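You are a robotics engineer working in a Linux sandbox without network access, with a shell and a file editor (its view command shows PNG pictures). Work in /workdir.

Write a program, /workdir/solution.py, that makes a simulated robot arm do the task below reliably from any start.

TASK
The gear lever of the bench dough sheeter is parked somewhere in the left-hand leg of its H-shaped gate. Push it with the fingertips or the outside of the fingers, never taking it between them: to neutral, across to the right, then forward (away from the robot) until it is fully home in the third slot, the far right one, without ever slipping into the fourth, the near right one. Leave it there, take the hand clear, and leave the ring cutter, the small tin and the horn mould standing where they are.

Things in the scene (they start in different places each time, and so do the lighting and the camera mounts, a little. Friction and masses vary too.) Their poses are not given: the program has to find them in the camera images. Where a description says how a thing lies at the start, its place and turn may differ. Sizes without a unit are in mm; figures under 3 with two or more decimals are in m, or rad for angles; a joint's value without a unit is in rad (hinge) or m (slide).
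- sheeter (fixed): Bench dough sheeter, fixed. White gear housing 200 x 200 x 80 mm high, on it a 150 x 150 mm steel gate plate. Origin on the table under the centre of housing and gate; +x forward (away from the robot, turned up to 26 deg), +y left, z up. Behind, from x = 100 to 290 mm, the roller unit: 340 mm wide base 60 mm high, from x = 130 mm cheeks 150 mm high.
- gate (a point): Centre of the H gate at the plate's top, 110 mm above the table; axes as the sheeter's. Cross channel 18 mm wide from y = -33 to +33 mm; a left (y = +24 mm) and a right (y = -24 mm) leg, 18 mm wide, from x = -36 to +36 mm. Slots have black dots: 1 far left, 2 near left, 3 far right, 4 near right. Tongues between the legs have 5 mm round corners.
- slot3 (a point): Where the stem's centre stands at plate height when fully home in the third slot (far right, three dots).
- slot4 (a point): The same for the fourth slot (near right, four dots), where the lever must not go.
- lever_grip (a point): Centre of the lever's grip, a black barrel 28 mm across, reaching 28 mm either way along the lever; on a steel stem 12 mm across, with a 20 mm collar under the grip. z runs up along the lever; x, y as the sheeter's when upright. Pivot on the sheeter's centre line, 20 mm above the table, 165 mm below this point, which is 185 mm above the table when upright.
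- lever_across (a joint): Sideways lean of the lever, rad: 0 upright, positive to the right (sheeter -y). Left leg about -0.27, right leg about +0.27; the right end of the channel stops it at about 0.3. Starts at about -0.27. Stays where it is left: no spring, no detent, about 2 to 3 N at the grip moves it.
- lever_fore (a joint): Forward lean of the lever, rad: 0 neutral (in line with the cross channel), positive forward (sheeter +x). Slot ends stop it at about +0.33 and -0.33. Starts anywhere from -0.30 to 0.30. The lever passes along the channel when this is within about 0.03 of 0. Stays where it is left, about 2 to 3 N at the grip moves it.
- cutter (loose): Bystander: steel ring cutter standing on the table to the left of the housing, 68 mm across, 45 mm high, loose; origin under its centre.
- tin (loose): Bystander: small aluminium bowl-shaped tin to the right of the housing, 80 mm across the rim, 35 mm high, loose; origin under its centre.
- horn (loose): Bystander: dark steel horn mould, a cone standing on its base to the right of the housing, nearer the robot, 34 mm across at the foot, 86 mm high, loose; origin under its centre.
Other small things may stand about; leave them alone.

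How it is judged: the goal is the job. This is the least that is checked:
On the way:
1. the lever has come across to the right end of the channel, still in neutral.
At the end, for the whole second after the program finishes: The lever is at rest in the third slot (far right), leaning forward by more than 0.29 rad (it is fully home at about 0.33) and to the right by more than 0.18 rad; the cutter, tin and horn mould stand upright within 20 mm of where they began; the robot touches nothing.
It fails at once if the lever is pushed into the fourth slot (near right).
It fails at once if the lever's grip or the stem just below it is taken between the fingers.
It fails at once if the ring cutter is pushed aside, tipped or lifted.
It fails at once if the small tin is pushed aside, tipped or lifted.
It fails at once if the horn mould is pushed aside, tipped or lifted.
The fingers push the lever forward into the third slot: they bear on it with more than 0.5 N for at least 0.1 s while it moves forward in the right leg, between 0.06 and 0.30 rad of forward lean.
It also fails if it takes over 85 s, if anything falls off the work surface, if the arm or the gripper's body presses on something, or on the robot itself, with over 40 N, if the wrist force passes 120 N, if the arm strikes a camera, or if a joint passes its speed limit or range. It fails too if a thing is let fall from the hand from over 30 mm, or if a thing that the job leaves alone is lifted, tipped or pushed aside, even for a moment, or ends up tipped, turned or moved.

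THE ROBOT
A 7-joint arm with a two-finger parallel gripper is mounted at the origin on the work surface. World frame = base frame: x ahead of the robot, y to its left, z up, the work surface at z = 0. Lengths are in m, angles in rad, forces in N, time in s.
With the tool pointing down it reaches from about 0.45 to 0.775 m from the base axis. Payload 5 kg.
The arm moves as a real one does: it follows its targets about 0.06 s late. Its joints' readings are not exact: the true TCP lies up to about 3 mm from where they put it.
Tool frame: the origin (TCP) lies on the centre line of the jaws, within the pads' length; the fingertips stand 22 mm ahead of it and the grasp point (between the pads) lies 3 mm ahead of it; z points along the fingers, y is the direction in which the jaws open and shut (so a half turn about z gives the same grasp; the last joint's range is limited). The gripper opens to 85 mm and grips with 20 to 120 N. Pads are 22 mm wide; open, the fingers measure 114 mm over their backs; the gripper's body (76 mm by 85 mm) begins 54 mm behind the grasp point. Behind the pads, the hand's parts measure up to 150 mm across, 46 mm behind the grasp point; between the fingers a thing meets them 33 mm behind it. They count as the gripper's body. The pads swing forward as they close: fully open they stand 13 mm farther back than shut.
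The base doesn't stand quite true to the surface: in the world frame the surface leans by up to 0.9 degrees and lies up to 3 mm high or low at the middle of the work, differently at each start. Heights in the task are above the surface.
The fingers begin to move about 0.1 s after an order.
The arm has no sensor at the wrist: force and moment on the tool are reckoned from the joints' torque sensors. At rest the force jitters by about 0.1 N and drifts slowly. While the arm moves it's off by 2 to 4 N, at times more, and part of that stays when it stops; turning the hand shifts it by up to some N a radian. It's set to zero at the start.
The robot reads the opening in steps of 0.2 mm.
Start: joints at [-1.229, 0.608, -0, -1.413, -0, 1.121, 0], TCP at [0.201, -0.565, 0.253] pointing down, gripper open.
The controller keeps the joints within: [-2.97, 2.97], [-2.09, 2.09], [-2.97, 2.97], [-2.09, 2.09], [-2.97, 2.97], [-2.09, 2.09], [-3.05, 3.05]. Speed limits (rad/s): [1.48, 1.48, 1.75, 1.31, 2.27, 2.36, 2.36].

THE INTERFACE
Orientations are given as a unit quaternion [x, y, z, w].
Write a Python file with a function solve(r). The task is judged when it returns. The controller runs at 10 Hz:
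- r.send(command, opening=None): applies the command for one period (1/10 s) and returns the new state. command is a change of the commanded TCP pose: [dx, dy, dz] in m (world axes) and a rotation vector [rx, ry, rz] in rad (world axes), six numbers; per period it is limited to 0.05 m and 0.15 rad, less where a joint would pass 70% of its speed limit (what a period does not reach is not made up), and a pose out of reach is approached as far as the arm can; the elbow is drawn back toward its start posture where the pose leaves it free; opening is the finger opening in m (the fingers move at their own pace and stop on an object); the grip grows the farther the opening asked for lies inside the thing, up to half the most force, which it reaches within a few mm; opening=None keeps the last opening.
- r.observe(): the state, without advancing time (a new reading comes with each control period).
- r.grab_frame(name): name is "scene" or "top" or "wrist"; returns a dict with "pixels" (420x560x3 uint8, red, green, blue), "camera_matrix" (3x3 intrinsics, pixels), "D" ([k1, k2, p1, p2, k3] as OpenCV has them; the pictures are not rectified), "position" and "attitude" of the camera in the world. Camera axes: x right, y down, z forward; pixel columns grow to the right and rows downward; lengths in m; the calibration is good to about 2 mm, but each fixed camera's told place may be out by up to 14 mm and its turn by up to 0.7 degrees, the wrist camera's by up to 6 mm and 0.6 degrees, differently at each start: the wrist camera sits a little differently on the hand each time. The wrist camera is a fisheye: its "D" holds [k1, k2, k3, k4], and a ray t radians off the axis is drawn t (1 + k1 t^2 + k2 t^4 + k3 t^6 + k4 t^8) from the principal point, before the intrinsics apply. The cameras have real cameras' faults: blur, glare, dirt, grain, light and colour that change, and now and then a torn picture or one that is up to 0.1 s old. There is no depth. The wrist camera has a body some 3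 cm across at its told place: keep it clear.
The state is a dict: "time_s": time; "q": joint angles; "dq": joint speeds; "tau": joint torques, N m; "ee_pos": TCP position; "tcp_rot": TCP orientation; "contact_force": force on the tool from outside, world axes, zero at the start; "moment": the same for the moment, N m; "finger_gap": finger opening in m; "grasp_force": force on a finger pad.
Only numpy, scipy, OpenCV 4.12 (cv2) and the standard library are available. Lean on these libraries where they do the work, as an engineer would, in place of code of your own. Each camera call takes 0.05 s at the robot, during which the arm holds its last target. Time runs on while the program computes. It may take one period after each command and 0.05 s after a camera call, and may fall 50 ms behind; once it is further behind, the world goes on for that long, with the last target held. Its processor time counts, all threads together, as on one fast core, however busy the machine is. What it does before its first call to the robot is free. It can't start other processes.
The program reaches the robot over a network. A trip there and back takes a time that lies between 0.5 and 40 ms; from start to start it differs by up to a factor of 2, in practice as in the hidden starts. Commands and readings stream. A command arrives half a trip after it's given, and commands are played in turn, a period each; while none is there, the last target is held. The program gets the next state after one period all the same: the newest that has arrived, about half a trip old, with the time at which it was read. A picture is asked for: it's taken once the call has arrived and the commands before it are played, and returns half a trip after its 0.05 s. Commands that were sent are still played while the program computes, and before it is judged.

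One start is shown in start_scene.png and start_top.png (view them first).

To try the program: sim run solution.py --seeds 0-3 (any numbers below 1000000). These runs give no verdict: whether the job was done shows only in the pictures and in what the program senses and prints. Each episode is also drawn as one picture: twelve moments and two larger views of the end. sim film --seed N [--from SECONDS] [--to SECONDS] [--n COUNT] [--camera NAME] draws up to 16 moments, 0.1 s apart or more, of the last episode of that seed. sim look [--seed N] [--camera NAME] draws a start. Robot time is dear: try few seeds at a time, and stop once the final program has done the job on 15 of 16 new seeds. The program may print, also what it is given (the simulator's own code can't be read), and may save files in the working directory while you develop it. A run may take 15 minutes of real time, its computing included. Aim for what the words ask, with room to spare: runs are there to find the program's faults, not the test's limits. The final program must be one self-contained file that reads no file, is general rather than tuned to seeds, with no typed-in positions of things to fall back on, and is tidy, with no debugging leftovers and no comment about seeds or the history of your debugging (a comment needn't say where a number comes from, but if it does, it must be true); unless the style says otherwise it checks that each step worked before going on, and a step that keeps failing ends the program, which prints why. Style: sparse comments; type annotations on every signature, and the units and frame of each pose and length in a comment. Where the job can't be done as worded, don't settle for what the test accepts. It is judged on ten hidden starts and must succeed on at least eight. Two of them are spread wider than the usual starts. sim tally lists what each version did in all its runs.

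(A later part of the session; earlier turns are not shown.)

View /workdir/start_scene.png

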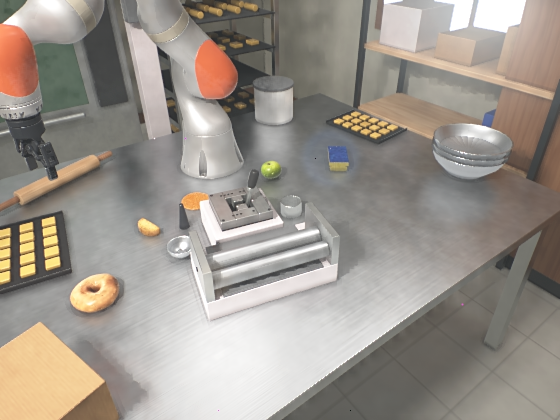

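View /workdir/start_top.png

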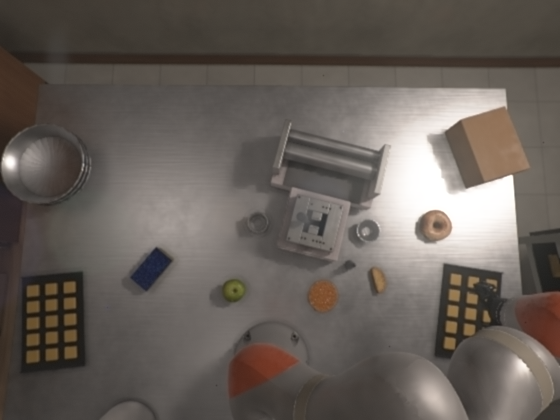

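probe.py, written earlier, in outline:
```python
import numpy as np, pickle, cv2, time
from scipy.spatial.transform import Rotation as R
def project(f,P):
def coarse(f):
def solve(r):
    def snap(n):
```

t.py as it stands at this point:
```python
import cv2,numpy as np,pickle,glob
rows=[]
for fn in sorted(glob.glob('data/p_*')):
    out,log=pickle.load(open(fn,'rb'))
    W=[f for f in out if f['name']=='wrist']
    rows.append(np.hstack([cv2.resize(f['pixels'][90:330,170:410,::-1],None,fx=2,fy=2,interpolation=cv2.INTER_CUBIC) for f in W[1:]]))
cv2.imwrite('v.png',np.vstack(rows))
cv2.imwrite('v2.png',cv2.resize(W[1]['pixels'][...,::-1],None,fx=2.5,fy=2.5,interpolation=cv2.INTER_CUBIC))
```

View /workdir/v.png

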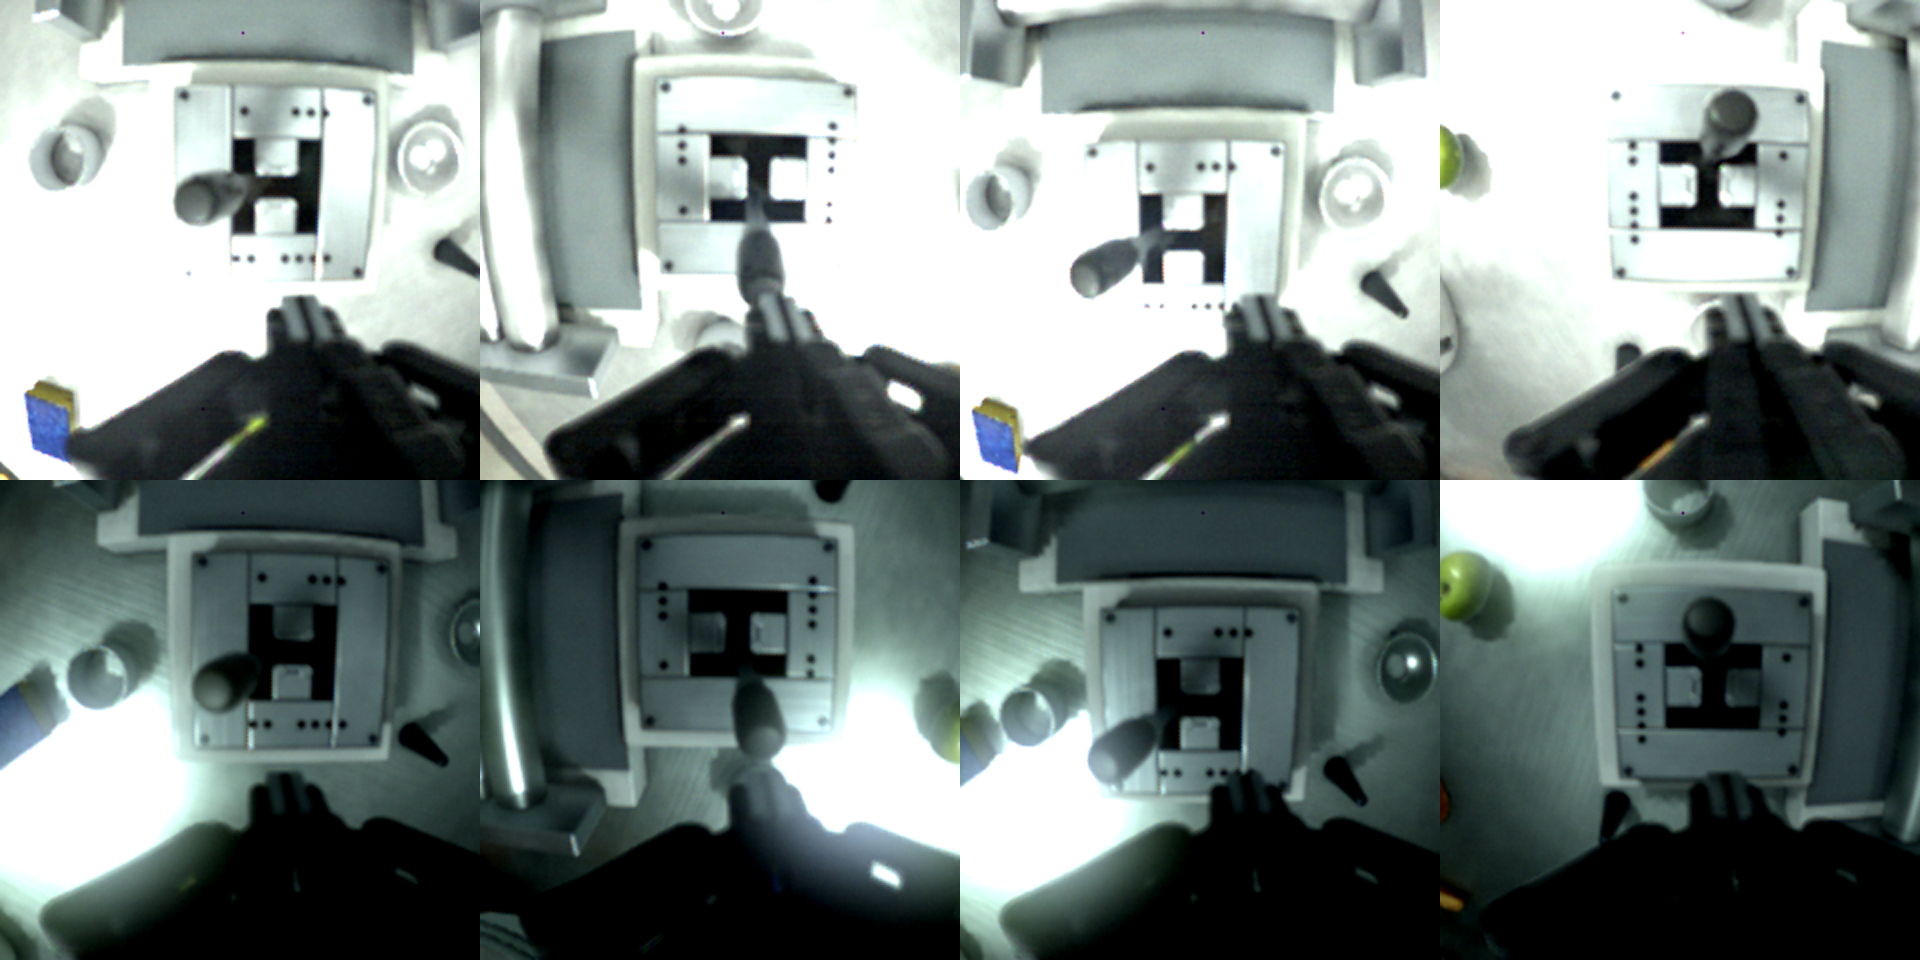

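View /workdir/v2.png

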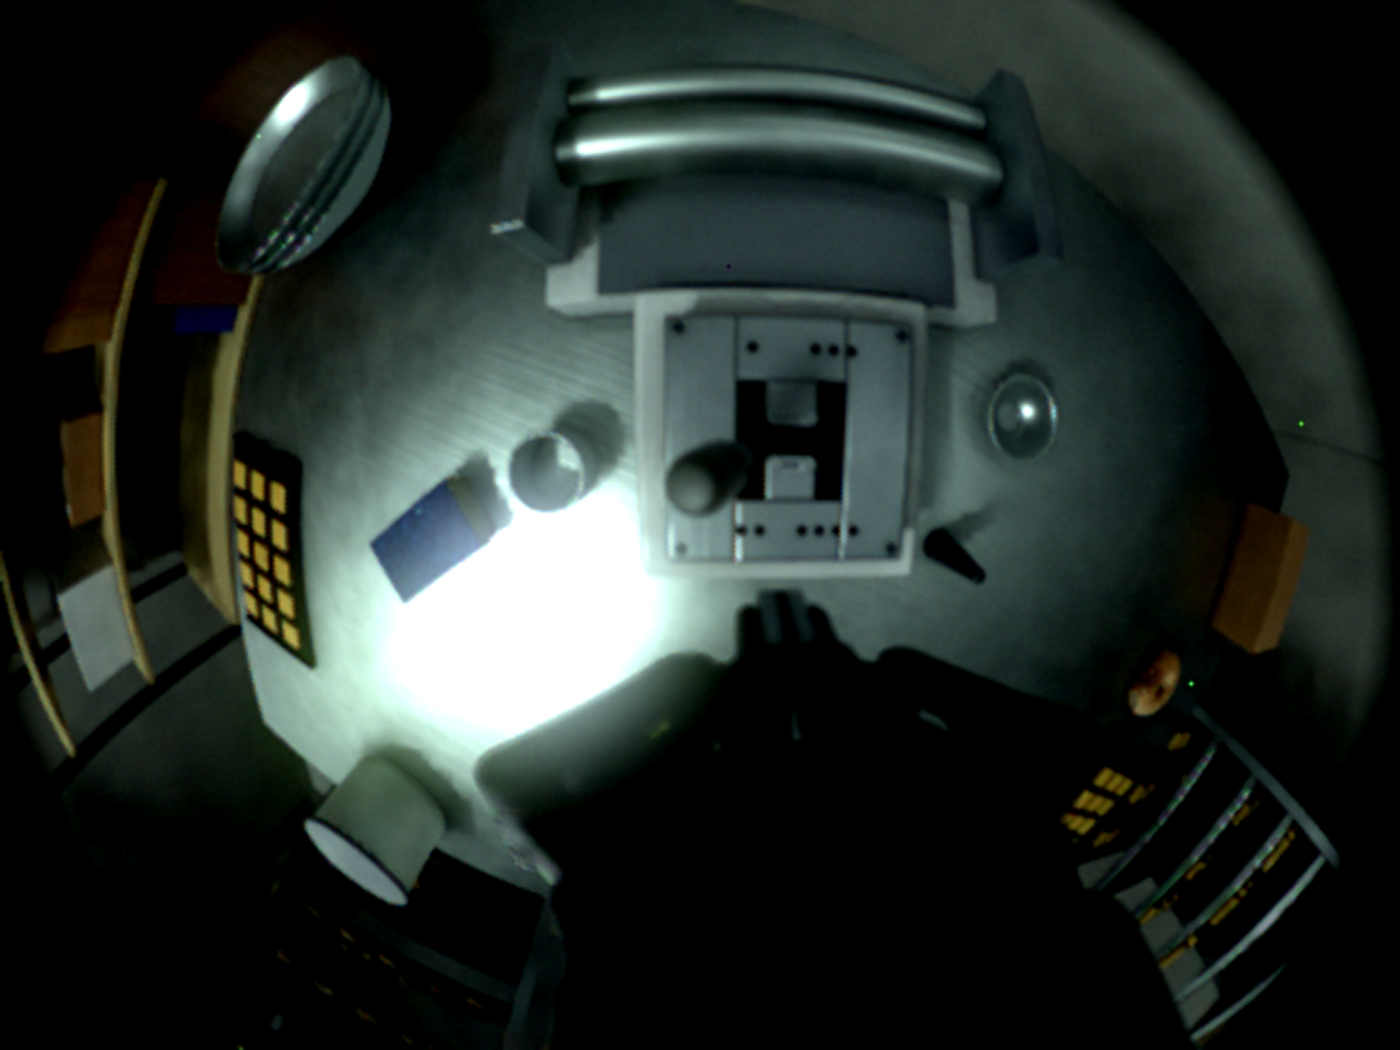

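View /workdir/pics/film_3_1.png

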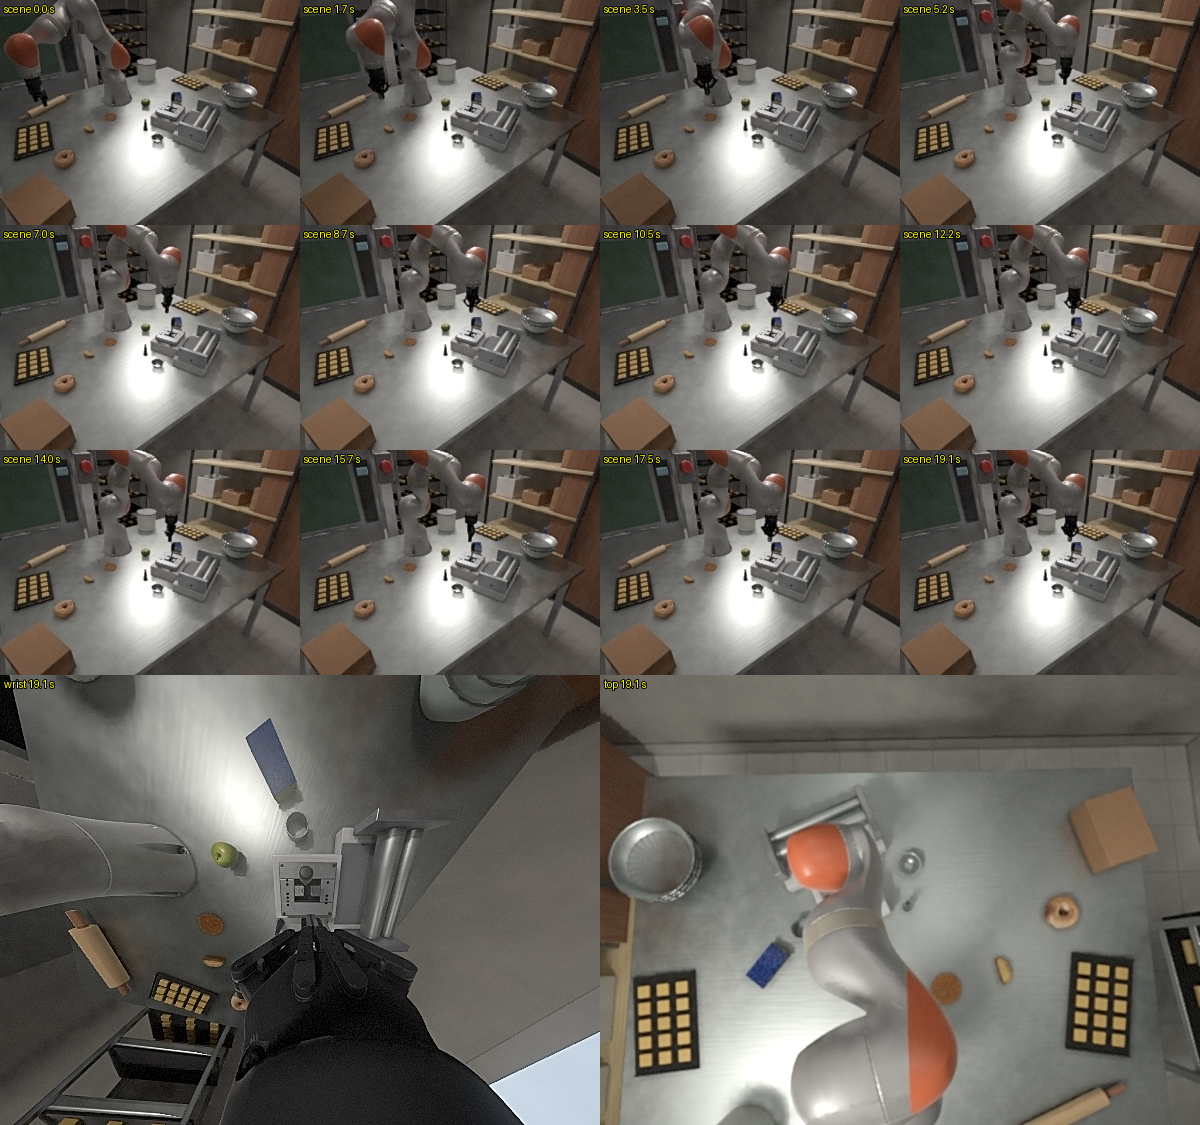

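```bash
cd /workdir; cat > t.py <<'E'
import cv2,numpy as np,pickle,glob
from probe import *
from scipy.optimize import least_squares
M=np.array([[55,24],[-55,29.5],[-55,18.5],[55,-13],[55,-24],[55,-35],[-55,-7.5],[-55,-18.5],[-55,-29.5],[-55,-40.5],[66,66],[66,-66],[-66,66],[-66,-66]])*1e-3
M=np.c_[M,M[:,0]*0]
rows=[];obs=[];G0=[]
for k,fn in enumerate(sorted(glob.glob('data/p_*'))):
    out,log=pickle.load(open(fn,'rb'))
    _,x,y,yaw=coarse(out[0]);Rz=R.from_euler('z',yaw);c=np.array([x,y,.11]);G0.append([x,y,.11,0,0,yaw])
    W=[f for f in out if f['name']=='wrist'];row=[]
    for f in W:
        a=np.arange(.1,-.1,-.0005);X,Y=np.meshgrid(a,a,indexing='ij')
        P=Rz.apply(np.stack([X,Y,X*0],-1).reshape(-1,3)).reshape(400,400,3)+c
        im=cv2.remap(f['pixels'][...,::-1],project(f,P).astype('f4'),None,cv2.INTER_CUBIC)
        im=(255*(im/255.)**.7).astype('u1')
        for m in M: cv2.circle(im,(int(200-m[1]*2000),int(200-m[0]*2000)),2,(0,0,255),-1)
        row.append(im)
    rows.append(np.hstack(row))
cv2.imwrite('v.png',np.vstack(rows))
E
python3 t.py; sim film --seed 1 --from 10.5 --to 10.6 --n 1 --camera wrist;  sim film --seed 1 --from 10.5 --to 10.6 --n 1 --camera scene
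```

View /workdir/v.png

```text
picture: /workdir/pics/part_0_1.png
picture: /workdir/pics/part_1_1.png
```

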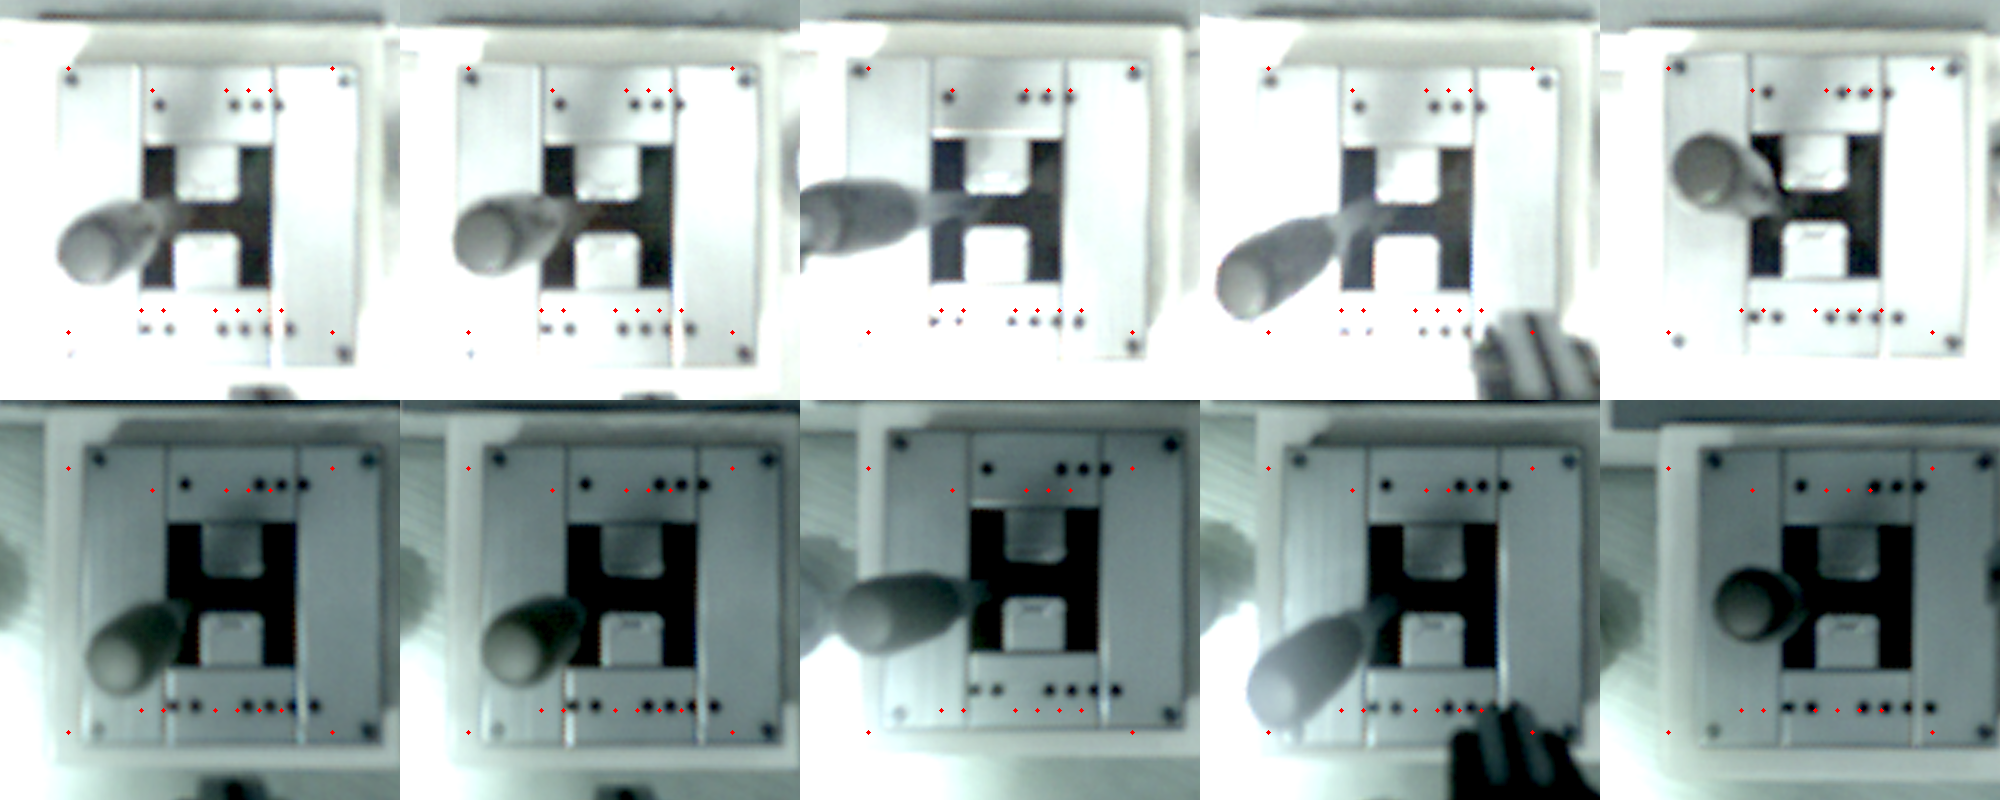

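View /workdir/pics/part_0_1.png

```bash
cd /workdir; for s in $(seq 4 27); do sim look --seed $s --camera top >/dev/null; done; cat > t2.py <<'E'
import cv2,numpy as np,pickle,glob
from probe import *
f=dict(pickle.load(open('probe.pkl','rb'))['top']);T=[]
for i in range(6,30):
    im=cv2.imread(f'pics/look_{i}.png');f['pixels']=im[...,::-1].copy();b=coarse(f);print(i-2,np.round(b,3),round(np.hypot(b[1],b[2]),3))
    u=project(f,np.array([[b[1],b[2],.11]]))[0];cv2.circle(im,(int(u[0]),int(u[1])),3,(0,0,255),-1);T.append(im[30:300,130:440])
cv2.imwrite('v.png',np.vstack([np.hstack(T[i:i+6]) for i in range(0,24,6)]))
out,_=pickle.load(open('data/p_0.493_0.150.pkl','rb'))
S=[x for x in out if x['name']=='scene']
T=[]
for x in S[1:]:
    u=project(x,np.array([[.493,.15,.24]]))[0].astype(int);T.append(cv2.resize(x['pixels'][u[1]-50:u[1]+50,u[0]-50:u[0]+50,::-1],None,fx=7,fy=7,interpolation=cv2.INTER_CUBIC))
cv2.imwrite('v2.png',np.hstack(T))
E
python3 t2.py
```

View /workdir/v.png

View /workdir/v2.png

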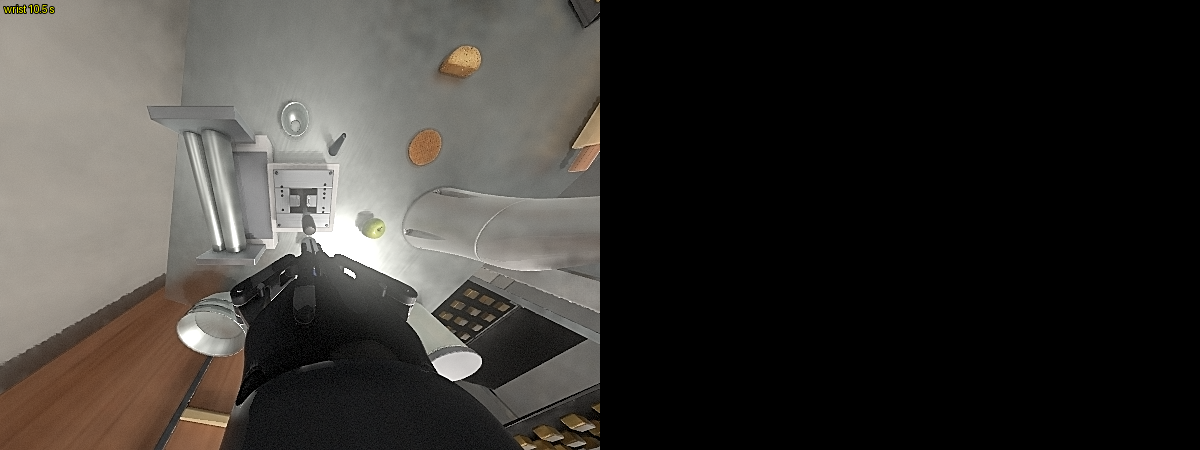

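```text
4 [0.867 0.487 0.033 0.   ] 0.488
5 [ 0.849  0.541  0.177 -0.209] 0.569
6 [ 0.813  0.472  0.    -0.105] 0.472
7 [0.822 0.577 0.093 0.157] 0.584
8 [0.865 0.469 0.117 0.209] 0.483
9 [0.821 0.475 0.021 0.262] 0.475
10 [ 0.841  0.619 -0.144 -0.367] 0.636
11 [ 0.8    0.49  -0.003 -0.419] 0.49
12 [ 0.816  0.502 -0.177 -0.419] 0.532
13 [ 0.81   0.649 -0.066  0.   ] 0.652
14 [0.861 0.535 0.033 0.314] 0.536
15 [ 0.837  0.541 -0.246  0.052] 0.594
16 [ 0.821  0.532 -0.03   0.157] 0.533
17 [ 0.83   0.589 -0.114 -0.157] 0.6
18 [ 0.866  0.607  0.105 -0.419] 0.616
19 [ 0.863  0.454  0.189 -0.419] 0.492
20 [0.851 0.475 0.072 0.209] 0.48
21 [ 0.83   0.592 -0.129  0.262] 0.606
22 [0.83  0.568 0.153 0.314] 0.588
23 [ 0.809  0.541  0.057 -0.419] 0.544
24 [ 0.851  0.529 -0.006  0.   ] 0.529
25 [ 0.822  0.556 -0.153 -0.314] 0.577
26 [ 0.809  0.565 -0.03  -0.157] 0.566
27 [ 0.808  0.562  0.045 -0.209] 0.564
```

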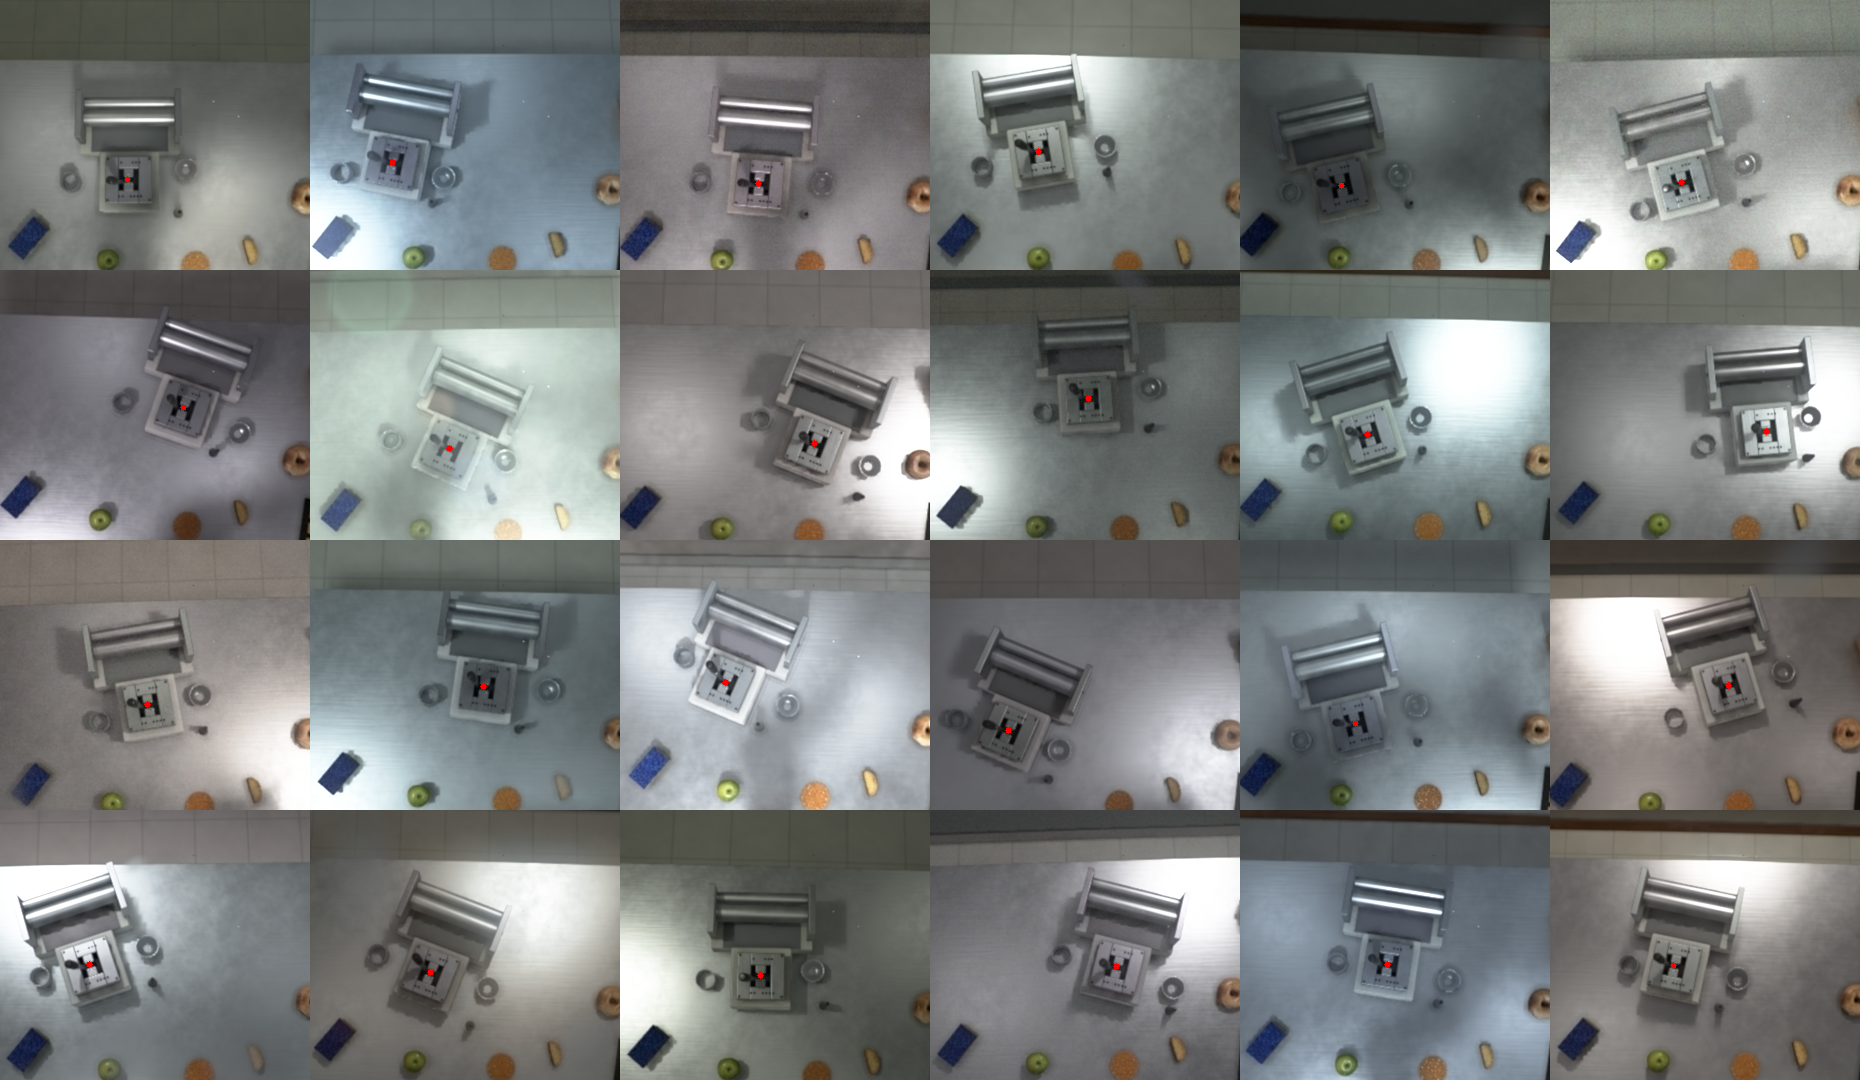

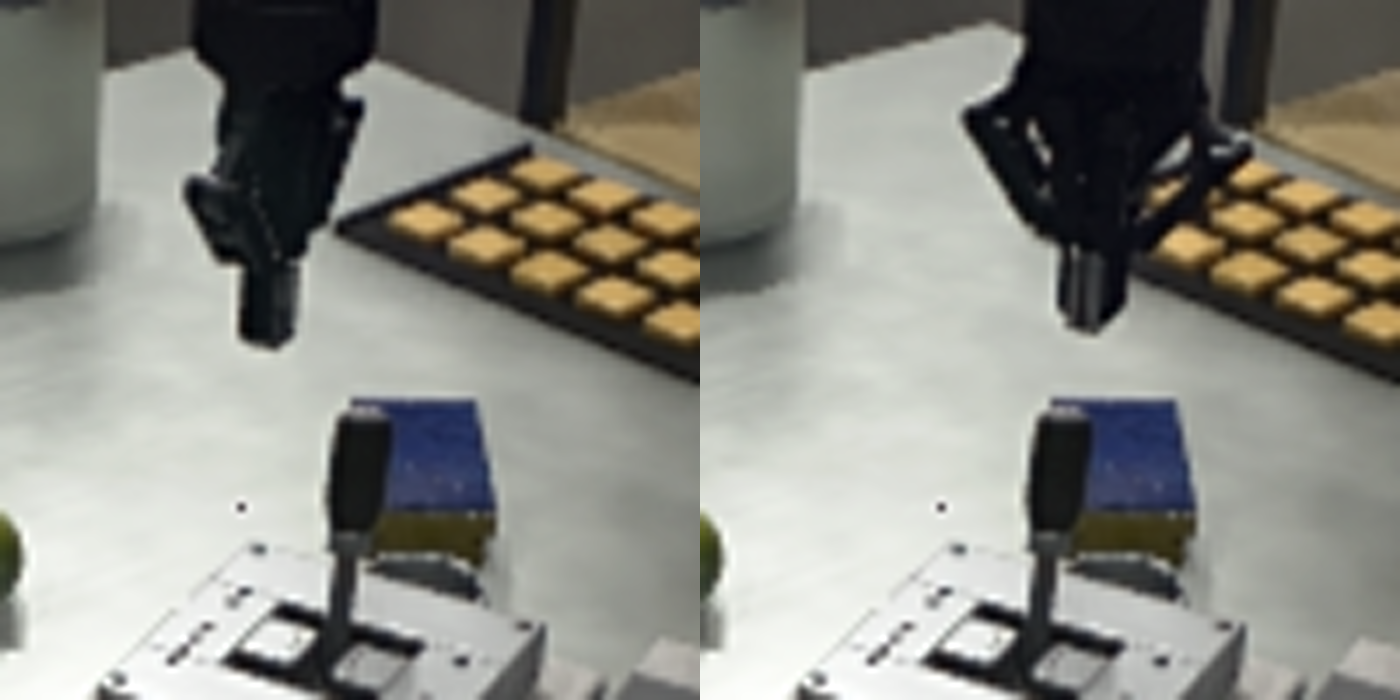

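```bash
cd /workdir; cat > vis.py <<'E'
"""Shift the dough sheeter's gear lever from the left leg of its H gate into the third slot.

Lengths are in m, angles in rad, forces in N. The gate frame has its origin at the centre of
the H on the plate's top: x forward, y left, z up. A lever position is given as its "stem":
the (x, y) in the gate frame at which the lever's axis passes through the plate's top.
"""
from dataclasses import dataclass
from typing import Any

import cv2
import numpy as np
from scipy.optimize import least_squares, minimize
from scipy.spatial.transform import Rotation

Array = np.ndarray

GATE_HEIGHT = 0.110  # m above the table
PIVOT = np.array([0.0, 0.0, -0.090])  # m, gate frame
GRIP_REACH = 0.165  # m, pivot to the grip's centre
LEG_Y = 0.024  # m, gate frame: centre line of the left leg; the right one is its mirror
# Rows of (m along the lever from the grip's centre, radius in m).
GRIP_PROFILE = np.array([[-0.028, 0.010], [-0.014, 0.0128], [0.0, 0.014], [0.014, 0.0138],
                         [0.025, 0.012], [0.028, 0.009]])
# Slot dots and corner screws, m, gate frame.
MARKS = np.array(
    [[x, y + 0.011 * (i - (n - 1) / 2), 0.0]
     for n, x, y in ((1, 0.056, LEG_Y), (2, -0.056, LEG_Y), (3, 0.056, -LEG_Y), (4, -0.056, -LEG_Y))
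     for i in range(n)]
    + [[x, y, 0.001] for x in (-0.068, 0.068) for y in (-0.068, 0.068)])


class StepFailed(Exception):
    """A step could not be completed or confirmed."""


@dataclass
class Pose:
    pos: Array  # m, in the parent frame
    rot: Rotation  # own axes to the parent's

    def __mul__(self, other: "Pose") -> "Pose":
        return Pose(self.apply(other.pos), self.rot * other.rot)

    def inv(self) -> "Pose":
        return Pose(-self.rot.inv().apply(self.pos), self.rot.inv())

    def apply(self, points: Array) -> Array:
        """Points (..., 3) in m, from this frame to the parent frame."""
        return points @ self.rot.as_matrix().T + self.pos


def small_pose(vector: Array) -> Pose:
    """Pose from a shift in m and a rotation vector in rad, both in the parent frame."""
    return Pose(np.array(vector[:3]), Rotation.from_rotvec(vector[3:]))


class Picture:
    def __init__(self, frame: dict[str, Any]) -> None:
        grey = cv2.cvtColor(frame["pixels"], cv2.COLOR_RGB2GRAY)
        self.shade = np.log(grey.astype(np.float32) + 12)
        self.matrix = np.array(frame["camera_matrix"], float)
        self.distortion = np.array(frame["D"], float)
        # Told camera pose: m, world frame.
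        self.camera = Pose(np.array(frame["position"]), Rotation.from_quat(frame["attitude"]))

    def project(self, points: Array) -> Array:
        """Pixels of points (..., 3) given in m in the camera frame."""
        lens = cv2.fisheye if len(self.distortion) == 4 else cv2
        pixels = lens.projectPoints(points.reshape(-1, 1, 3), np.zeros(3), np.zeros(3),
                                    self.matrix, self.distortion)[0]
        return pixels.reshape(*points.shape[:-1], 2)

    def rectify(self, plane: Pose, half: int, cell: float) -> Array:
        """Shade on the xy plane of `plane` (camera frame): rows along x, columns along y, `cell` m apart."""
        knots = np.linspace(-half * cell, half * cell, 41)
        x, y = np.meshgrid(knots, knots, indexing="ij")
        pixels = self.project(plane.apply(np.dstack([x, y, 0 * x]))).astype(np.float32)
        spread = RectBivariateSpline
        fine = np.arange(-half, half + 1) * cell
        maps = [spread(knots, knots, pixels[..., k])(fine, fine).astype(np.float32) for k in (0, 1)]
        return cv2.remap(self.shade, *maps, cv2.INTER_CUBIC, borderMode=cv2.BORDER_REPLICATE)


def band_pass(image: Array, fine: float, coarse: float) -> Array:
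    return cv2.GaussianBlur(image, (0, 0), fine) - cv2.GaussianBlur(image, (0, 0), coarse)


def match_gate(picture: Picture, plane: Pose, reach: float, turns: Array) -> tuple[float, Pose]:
    """Best match of the H within `reach` m of `plane` (camera frame): score and pose in `plane`."""
    cell, size = 0.003, 22
    half = round(reach / cell)
    image = band_pass(picture.rectify(plane, half + size, cell), 0.8, 4)
    fine = np.arange(-3 * size - 1, 3 * size + 2) * cell / 3
    u, v = np.meshgrid(fine, fine, indexing="ij")
    matches = []
    for turn in turns:
        x, y = u * np.cos(turn) + v * np.sin(turn), v * np.cos(turn) - u * np.sin(turn)
        dark = (abs(y) < 0.033) & ((abs(x) < 0.009) | ((abs(y) > 0.015) & (abs(x) < 0.036)))
        for mark in MARKS[:10]:
            dark |= np.hypot(x - mark[0], y - mark[1]) < 0.003
        model = cv2.resize(-dark.astype(np.float32), (2 * size + 1,) * 2, interpolation=cv2.INTER_AREA)
        scores = cv2.matchTemplate(image, band_pass(model, 0.8, 4), cv2.TM_CCOEFF_NORMED)
        _, score, _, (col, row) = cv2.minMaxLoc(scores)
        matches.append((score, (row - half) * cell, (col - half) * cell, turn))
    score, x, y, turn = max(matches)
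    return score, small_pose(np.array([x, y, 0, 0, 0, turn]))


def find_marks(picture: Picture, gate: Pose) -> tuple[Array, Array]:
    """Marks seen near where `gate` (camera frame) puts them: places (m, gate frame) and pixels."""
    cell, half, window = 0.0005, 170, 10
    blobs = -band_pass(picture.rectify(gate, half, cell), 2.5, 7)
    # The lesser curvature is high on round spots and low on the seams of the plate.
    dxx, dyy, dxy = (cv2.Sobel(blobs, cv2.CV_32F, *order, ksize=5) for order in ((2, 0), (0, 2), (1, 1)))
    roundness = -(dxx + dyy) / 2 - np.hypot((dxx - dyy) / 2, dxy)
    places, spots = [], []
    for mark in MARKS:
        row, col = np.round(mark[:2] / cell).astype(int) + half - window
        patch = roundness[row:row + 2 * window + 1, col:col + 2 * window + 1]
        _, peak, _, (j, i) = cv2.minMaxLoc(patch)
        if peak > 0.1 and 0 < i < 2 * window and 0 < j < 2 * window:
            top = cv2.moments(np.maximum(patch - 0.6 * peak, 0))
            at = np.array([row + top["m01"] / top["m00"], col + top["m10"] / top["m00"]])
            places.append(mark)
            spots.append([*((at - half) * cell), 0.0])
    if len(places) < 7:
        raise StepFailed("too few of the gate's marks are visible")
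    return np.array(places), picture.project(gate.apply(np.array(spots)))


class Sighting:
    """The gate as found in one wrist picture."""

    def __init__(self, picture: Picture, expected: Pose) -> None:
        """`expected` is the gate's approximate pose in the camera frame, m."""
        self.picture = picture
        score, offset = match_gate(picture, expected, 0.045, np.radians(np.arange(-6, 7, 2)))
        if score < 0.45:
            raise StepFailed("the wrist camera does not see the gate")
        self.gate = expected * offset  # m, camera frame
        for _ in range(2):
            self.places, self.pixels = find_marks(picture, self.gate)
            self.settle(self.gate)
        good = np.linalg.norm(self.errors(self.gate), axis=1) < 0.9
        if good.sum() < max(7, 0.7 * len(good)):
            raise StepFailed("the gate's marks do not fit the picture")
        self.places, self.pixels = self.places[good], self.pixels[good]

    def errors(self, gate: Pose) -> Array:
        """Pixel errors of the marks for a gate pose in the camera frame, m."""
        return self.picture.project(gate.apply(self.places)) - self.pixels

    def settle(self, prior: Pose) -> None:
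        """Fit this picture's own gate pose, with its tilt held near `prior` (camera frame, m)."""
        spread = np.array([0.01, 0.01, 0.01, 0.003, 0.003, 0.05])

        def residuals(p: Array) -> Array:
            return np.r_[self.errors(prior * small_pose(p * spread)).ravel() / 0.3, p]

        self.gate = prior * small_pose(least_squares(residuals, np.zeros(6), loss="soft_l1").x * spread)


class Survey:
    """The gate's pose and the wrist camera's mounting error, fitted together to all sightings."""

    def __init__(self, gate: Pose) -> None:
        self.rough = gate  # m, world frame
        self.gate = gate  # m, world frame
        self.mount = small_pose(np.zeros(6))  # m, true camera in the told camera's frame
        self.sightings: list[Sighting] = []
        self.fit = np.zeros(12)

    def expected(self, picture: Picture) -> Pose:
        """Gate pose in the picture's camera frame, m."""
        return (picture.camera * self.mount).inv() * self.gate

    def add(self, picture: Picture) -> Sighting:
        sighting = Sighting(picture, self.expected(picture))
        self.sightings.append(sighting)
        spread = np.array([0.03, 0.03, 0.004, 0.009, 0.009, 0.1] + [0.003] * 3 + [0.005] * 3)

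        def residuals(p: Array) -> Array:
            self.gate = self.rough * small_pose((p * spread)[:6])
            self.mount = small_pose((p * spread)[6:])
            errors = [s.errors(self.expected(s.picture)).ravel() / 0.5 for s in self.sightings]
            return np.concatenate(errors + [p])

        self.fit = least_squares(residuals, self.fit, loss="soft_l1", ftol=1e-4).x
        residuals(self.fit)
        return sighting


def lever_axis(stem: Array) -> Array:
    """Unit vector up the lever, gate frame, for a stem position in m."""
    axis = np.array([*stem, 0.0]) - PIVOT
    return axis / np.linalg.norm(axis)


class GripView:
    """Scores lever positions by the edges along the grip's outline in one picture."""

    CELL, HALF = 0.001, 150  # m on the plate's plane; cells

    def __init__(self, sighting: Sighting) -> None:
        self.eye = sighting.gate.inv().pos  # m, gate frame
        flat = cv2.GaussianBlur(sighting.picture.rectify(sighting.gate, self.HALF, self.CELL), (0, 0), 1.0)
        slope = np.dstack(np.gradient(flat))
        self.edges = slope / np.sqrt((slope ** 2).sum(2, keepdims=True) + 0.025 ** 2)

    def outline(self, stem: Array) -> Array:
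        """Evenly spaced (row, column) points round the grip as cast on the plate; stem in m."""
        axis = lever_axis(stem)
        side = np.array([axis[2], 0, -axis[0]]) / np.hypot(axis[0], axis[2])
        turn = np.linspace(0, 2 * np.pi, 32, endpoint=False)[:, None]
        ring = np.cos(turn) * side + np.sin(turn) * np.cross(axis, side)
        along, radius = GRIP_PROFILE.T[..., None, None]
        rays = (PIVOT + (GRIP_REACH + along) * axis + radius * ring).reshape(-1, 3) - self.eye
        cast = (self.eye[:2] - rays[:, :2] * self.eye[2] / rays[:, 2:]) / self.CELL + self.HALF
        hull = cv2.convexHull(cast.astype(np.float32))[:, 0]
        hull = np.vstack([hull, hull[:1]])
        arc = np.r_[0, np.cumsum(np.linalg.norm(np.diff(hull, axis=0), axis=1))]
        even = np.linspace(0, arc[-1], 65)
        return np.c_[np.interp(even, arc, hull[:, 0]), np.interp(even, arc, hull[:, 1])]

    def score(self, stem: Array) -> float:
        """About 1 for sharp edges all round the outline, near 0 for none; stem in m."""
        points = self.outline(stem)
        steps = np.diff(points, axis=0)
        outward = np.c_[steps[:, 1], -steps[:, 0]] / np.linalg.norm(steps, axis=1, keepdims=True)
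        where = ((points[1:] + points[:-1]) / 2)[None, :, ::-1].astype(np.float32)
        rise = (cv2.remap(self.edges, where, None, cv2.INTER_LINEAR)[0] * outward).sum(1)
        # The grip is darker than all that lies behind it but the slots.
        return float(np.mean(np.where(rise > 0, 1.0, 0.4) * rise ** 2))


def find_lever(views: list[GripView]) -> tuple[Array, float]:
    """Stem position (m, gate frame) that best fits the views, searched over the whole H, and its score."""
    def cost(stem: Array) -> float:
        return -float(np.mean([view.score(stem) for view in views]))

    step = 0.0015
    legs = [(x, side * y) for x in np.arange(-0.030, 0.031, step)
            for y in LEG_Y + np.array([-1.5, -0.5, 0.5, 1.5]) * step for side in (1, -1)]
    channel = [(x, y) for x in np.arange(-2, 3) * step for y in np.arange(-0.021, 0.022, step)]
    start = min(np.array(legs + channel), key=cost)
    simplex = start + np.array([[0, 0], [step / 2, 0], [0, step / 2]])
    best = minimize(cost, start, method="Nelder-Mead",
                    options={"initial_simplex": simplex, "xatol": 3e-5, "fatol": 1e-3})
    return best.x, -best.fun
E
sed -i 's/^from scipy.optimize/from scipy.interpolate import RectBivariateSpline\nfrom scipy.optimize/; /spread = RectBivariateSpline/d; s/\[spread(knots/[RectBivariateSpline(knots/' vis.py
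cat > t3.py <<'E'
from vis import *
import vis,pickle,glob,time
np.set_printoptions(precision=2,suppress=True,linewidth=160)
rows=[];E=[];ALL=[]
for fn in sorted(glob.glob('data/p_*')):
    out,log=pickle.load(open(fn,'rb'))
    t=time.time();p=Picture(out[0]);pl=Pose(np.array([.56,0,.11]),Rotation.identity())
    sc,o=match_gate(p,p.camera.inv()*pl,.36,np.radians(np.arange(-39,40,3)));print(sc,(pl*o).pos,time.time()-t)
    sv=Survey(pl*o)
    for f in out:
        if f['name']=='wrist':
            t=time.time();s=sv.add(Picture(f));print(len(s.places),s.errors(s.gate).std().round(2),sv.gate.pos*1e3,np.degrees(sv.gate.rot.as_rotvec()),sv.mount.pos*1e3,np.degrees(sv.mount.rot.as_rotvec()),round(time.time()-t,2))
    row=[];V=[]
    for s in sv.sightings:
        print('res',s.errors(sv.expected(s.picture)).mean(0),end=' ')
        s.settle(sv.expected(s.picture));v=GripView(s);V.append(v);t=time.time();st,sc=find_lever([v]);print(st*1e3,sc,time.time()-t)
        im=np.exp(s.picture.rectify(s.gate,300,.0005))-12;im=cv2.cvtColor((255*(im.clip(0,255)/255)**.6).astype('u1'),8)
        for q in v.outline(st)*2: cv2.circle(im,(int(q[1]+.5),int(q[0]+.5)),1,(0,0,255),-1)
        row.append(im[::-1,::-1][100:500,50:450])
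    st,sc=find_lever(V);print('all',st*1e3,sc);rows.append(np.hstack(row));ALL.append((sv,V,st))
cv2.imwrite('v.png',np.vstack(rows))
# marks
from scipy.optimize import least_squares
def res(p):
    o=[];k=5
    for sv,_,_ in ALL:
        q=p[k:k+12];k+=12;g=sv.gate*small_pose(q[:6]);m=small_pose(q[6:])
        o.append(q[6:]/([.003]*3+[.005]*3)*.3)
        for s in sv.sightings:
            P=s.places.copy();d=abs(P[:,0])<.06
            P[d,0]+=np.sign(P[d,0])*p[0];c=np.sign(P[d,1])*.024;P[d,1]=c+(P[d,1]-c)*(1+p[1]);P[~d,:2]+=np.sign(P[~d,:2])*p[2];P[~d,2]+=p[3];P[d,1]+=np.sign(P[d,1])*p[4]
            o.append((s.picture.project(((s.picture.camera*m).inv()*g).apply(P))-s.pixels).ravel())
    return np.concatenate(o)
r=least_squares(res,np.zeros(5+24),x_scale=1e-3,loss='soft_l1',f_scale=.3);print(r.x[:5]*1e3,r.fun.std())
P0=vis.GRIP_PROFILE.copy()
def c(p):
    vis.GRIP_PROFILE[:]=P0;vis.GRIP_PROFILE[:,1]+=p[:6]*1e-3;vis.GRIP_PROFILE[[0,4,5],0]+=p[6:9]*1e-3
    return -sum(v.score(st+p[9+2*i:11+2*i]*1e-3) for i,(sv,V,st) in enumerate(ALL) for v in V)/10
r=minimize(c,np.zeros(13),method='Powell');print(c(np.zeros(13)),c(r.x),vis.GRIP_PROFILE*1e3,r.x[9:])
E
python3 t3.py
```

View /workdir/v.png

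```text
0.7968843579292297 [ 0.49 -0.03  0.11] 0.06336450576782227
14 0.22 [475.02 -27.17 110.37] [  0.18  -0.   -24.25] [-0.04 -0.14  0.18] [0.02 0.05 0.02] 0.04
14 0.18 [475.23 -27.9  110.53] [  0.34  -0.07 -24.25] [-0.05 -0.16  0.26] [0.08 0.14 0.02] 0.03
12 0.18 [479.44 -28.28 110.3 ] [  0.5   -0.23 -24.24] [-1.22 -3.43 -0.48] [0.21 0.1  0.  ] 0.04
12 0.23 [479.28 -28.21 110.48] [  0.42  -0.32 -24.7 ] [-1.47 -4.01 -0.42] [0.13 0.1  0.5 ] 0.04
14 0.23 [479.55 -28.27 110.49] [  0.43  -0.2  -24.65] [-2.07 -3.96 -0.41] [0.17 0.2  0.44] 0.04
res [0.1  0.03] [ 2.71 24.94] 0.7636204775174922 0.059265851974487305
res [0.01 0.09] [ 2.46 24.3 ] 0.7330640459674432 0.057149410247802734
res [-0.03  0.14] [ 2.44 24.57] 0.7758403055804146 0.0566713809967041
res [ 0.1  -0.28] [ 2.74 24.18] 0.7898705857974261 0.05612444877624512
res [-0.11 -0.01] [ 2.8  24.26] 0.6943281074613399 0.05773210525512695
all [ 2.59 24.25] 0.7410128844073294
0.8395401239395142 [0.49 0.15 0.11] 0.061595916748046875
14 0.17 [501.71 135.74 107.7 ] [-0.05  0.03 23.84] [-0.14  0.33 -1.15] [ 0.   -0.01 -0.  ] 0.04
14 0.17 [502.26 135.9  107.88] [-0.09  0.04 23.83] [-0.14  0.31 -1.07] [ 0.08  0.   -0.01] 0.03
14 0.24 [507.27 133.27 107.93] [-0.05  0.06 23.77] [ 3.76 -2.34 -1.91] [0.21 0.1  0.01] 0.04
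13 0.17 [506.95 133.08 108.24] [-0.02  0.02 23.38] [ 3.75 -2.87 -1.8 ] [0.13 0.07 0.45] 0.04
14 0.17 [507.06 133.19 108.18] [-0.09  0.09 23.39] [ 3.39 -2.73 -1.82] [0.17 0.12 0.44] 0.04
res [-0.02  0.07] [-5.75 25.94] 0.8180393212804937 0.059156179428100586
res [-0.05  0.13] [-5.81 26.03] 0.8112450790206609 0.05697369575500488
res [0.04 0.07] [-5.26 26.01] 0.8642285836759767 0.05682373046875
res [ 0.16 -0.31] [-5.51 25.95] 0.8458430938684469 0.05545520782470703
res [-0.06  0.01] [-5.84 26.52] 0.7451842240786392 0.05597424507141113
all [-5.58 25.96] 0.8050220107706505
[-0.81 -1.51 -0.81 -0.75  0.04] 0.15052953199026506
-0.7730174475889899 -0.842554993145862 [[-27.79   8.8 ]
 [-14.     4.86]
 [  0.    11.89]
 [ 14.    12.83]
 [ 23.18  12.22]
 [ 28.     4.81]] [-0.15  0.25  0.12  0.05]
```

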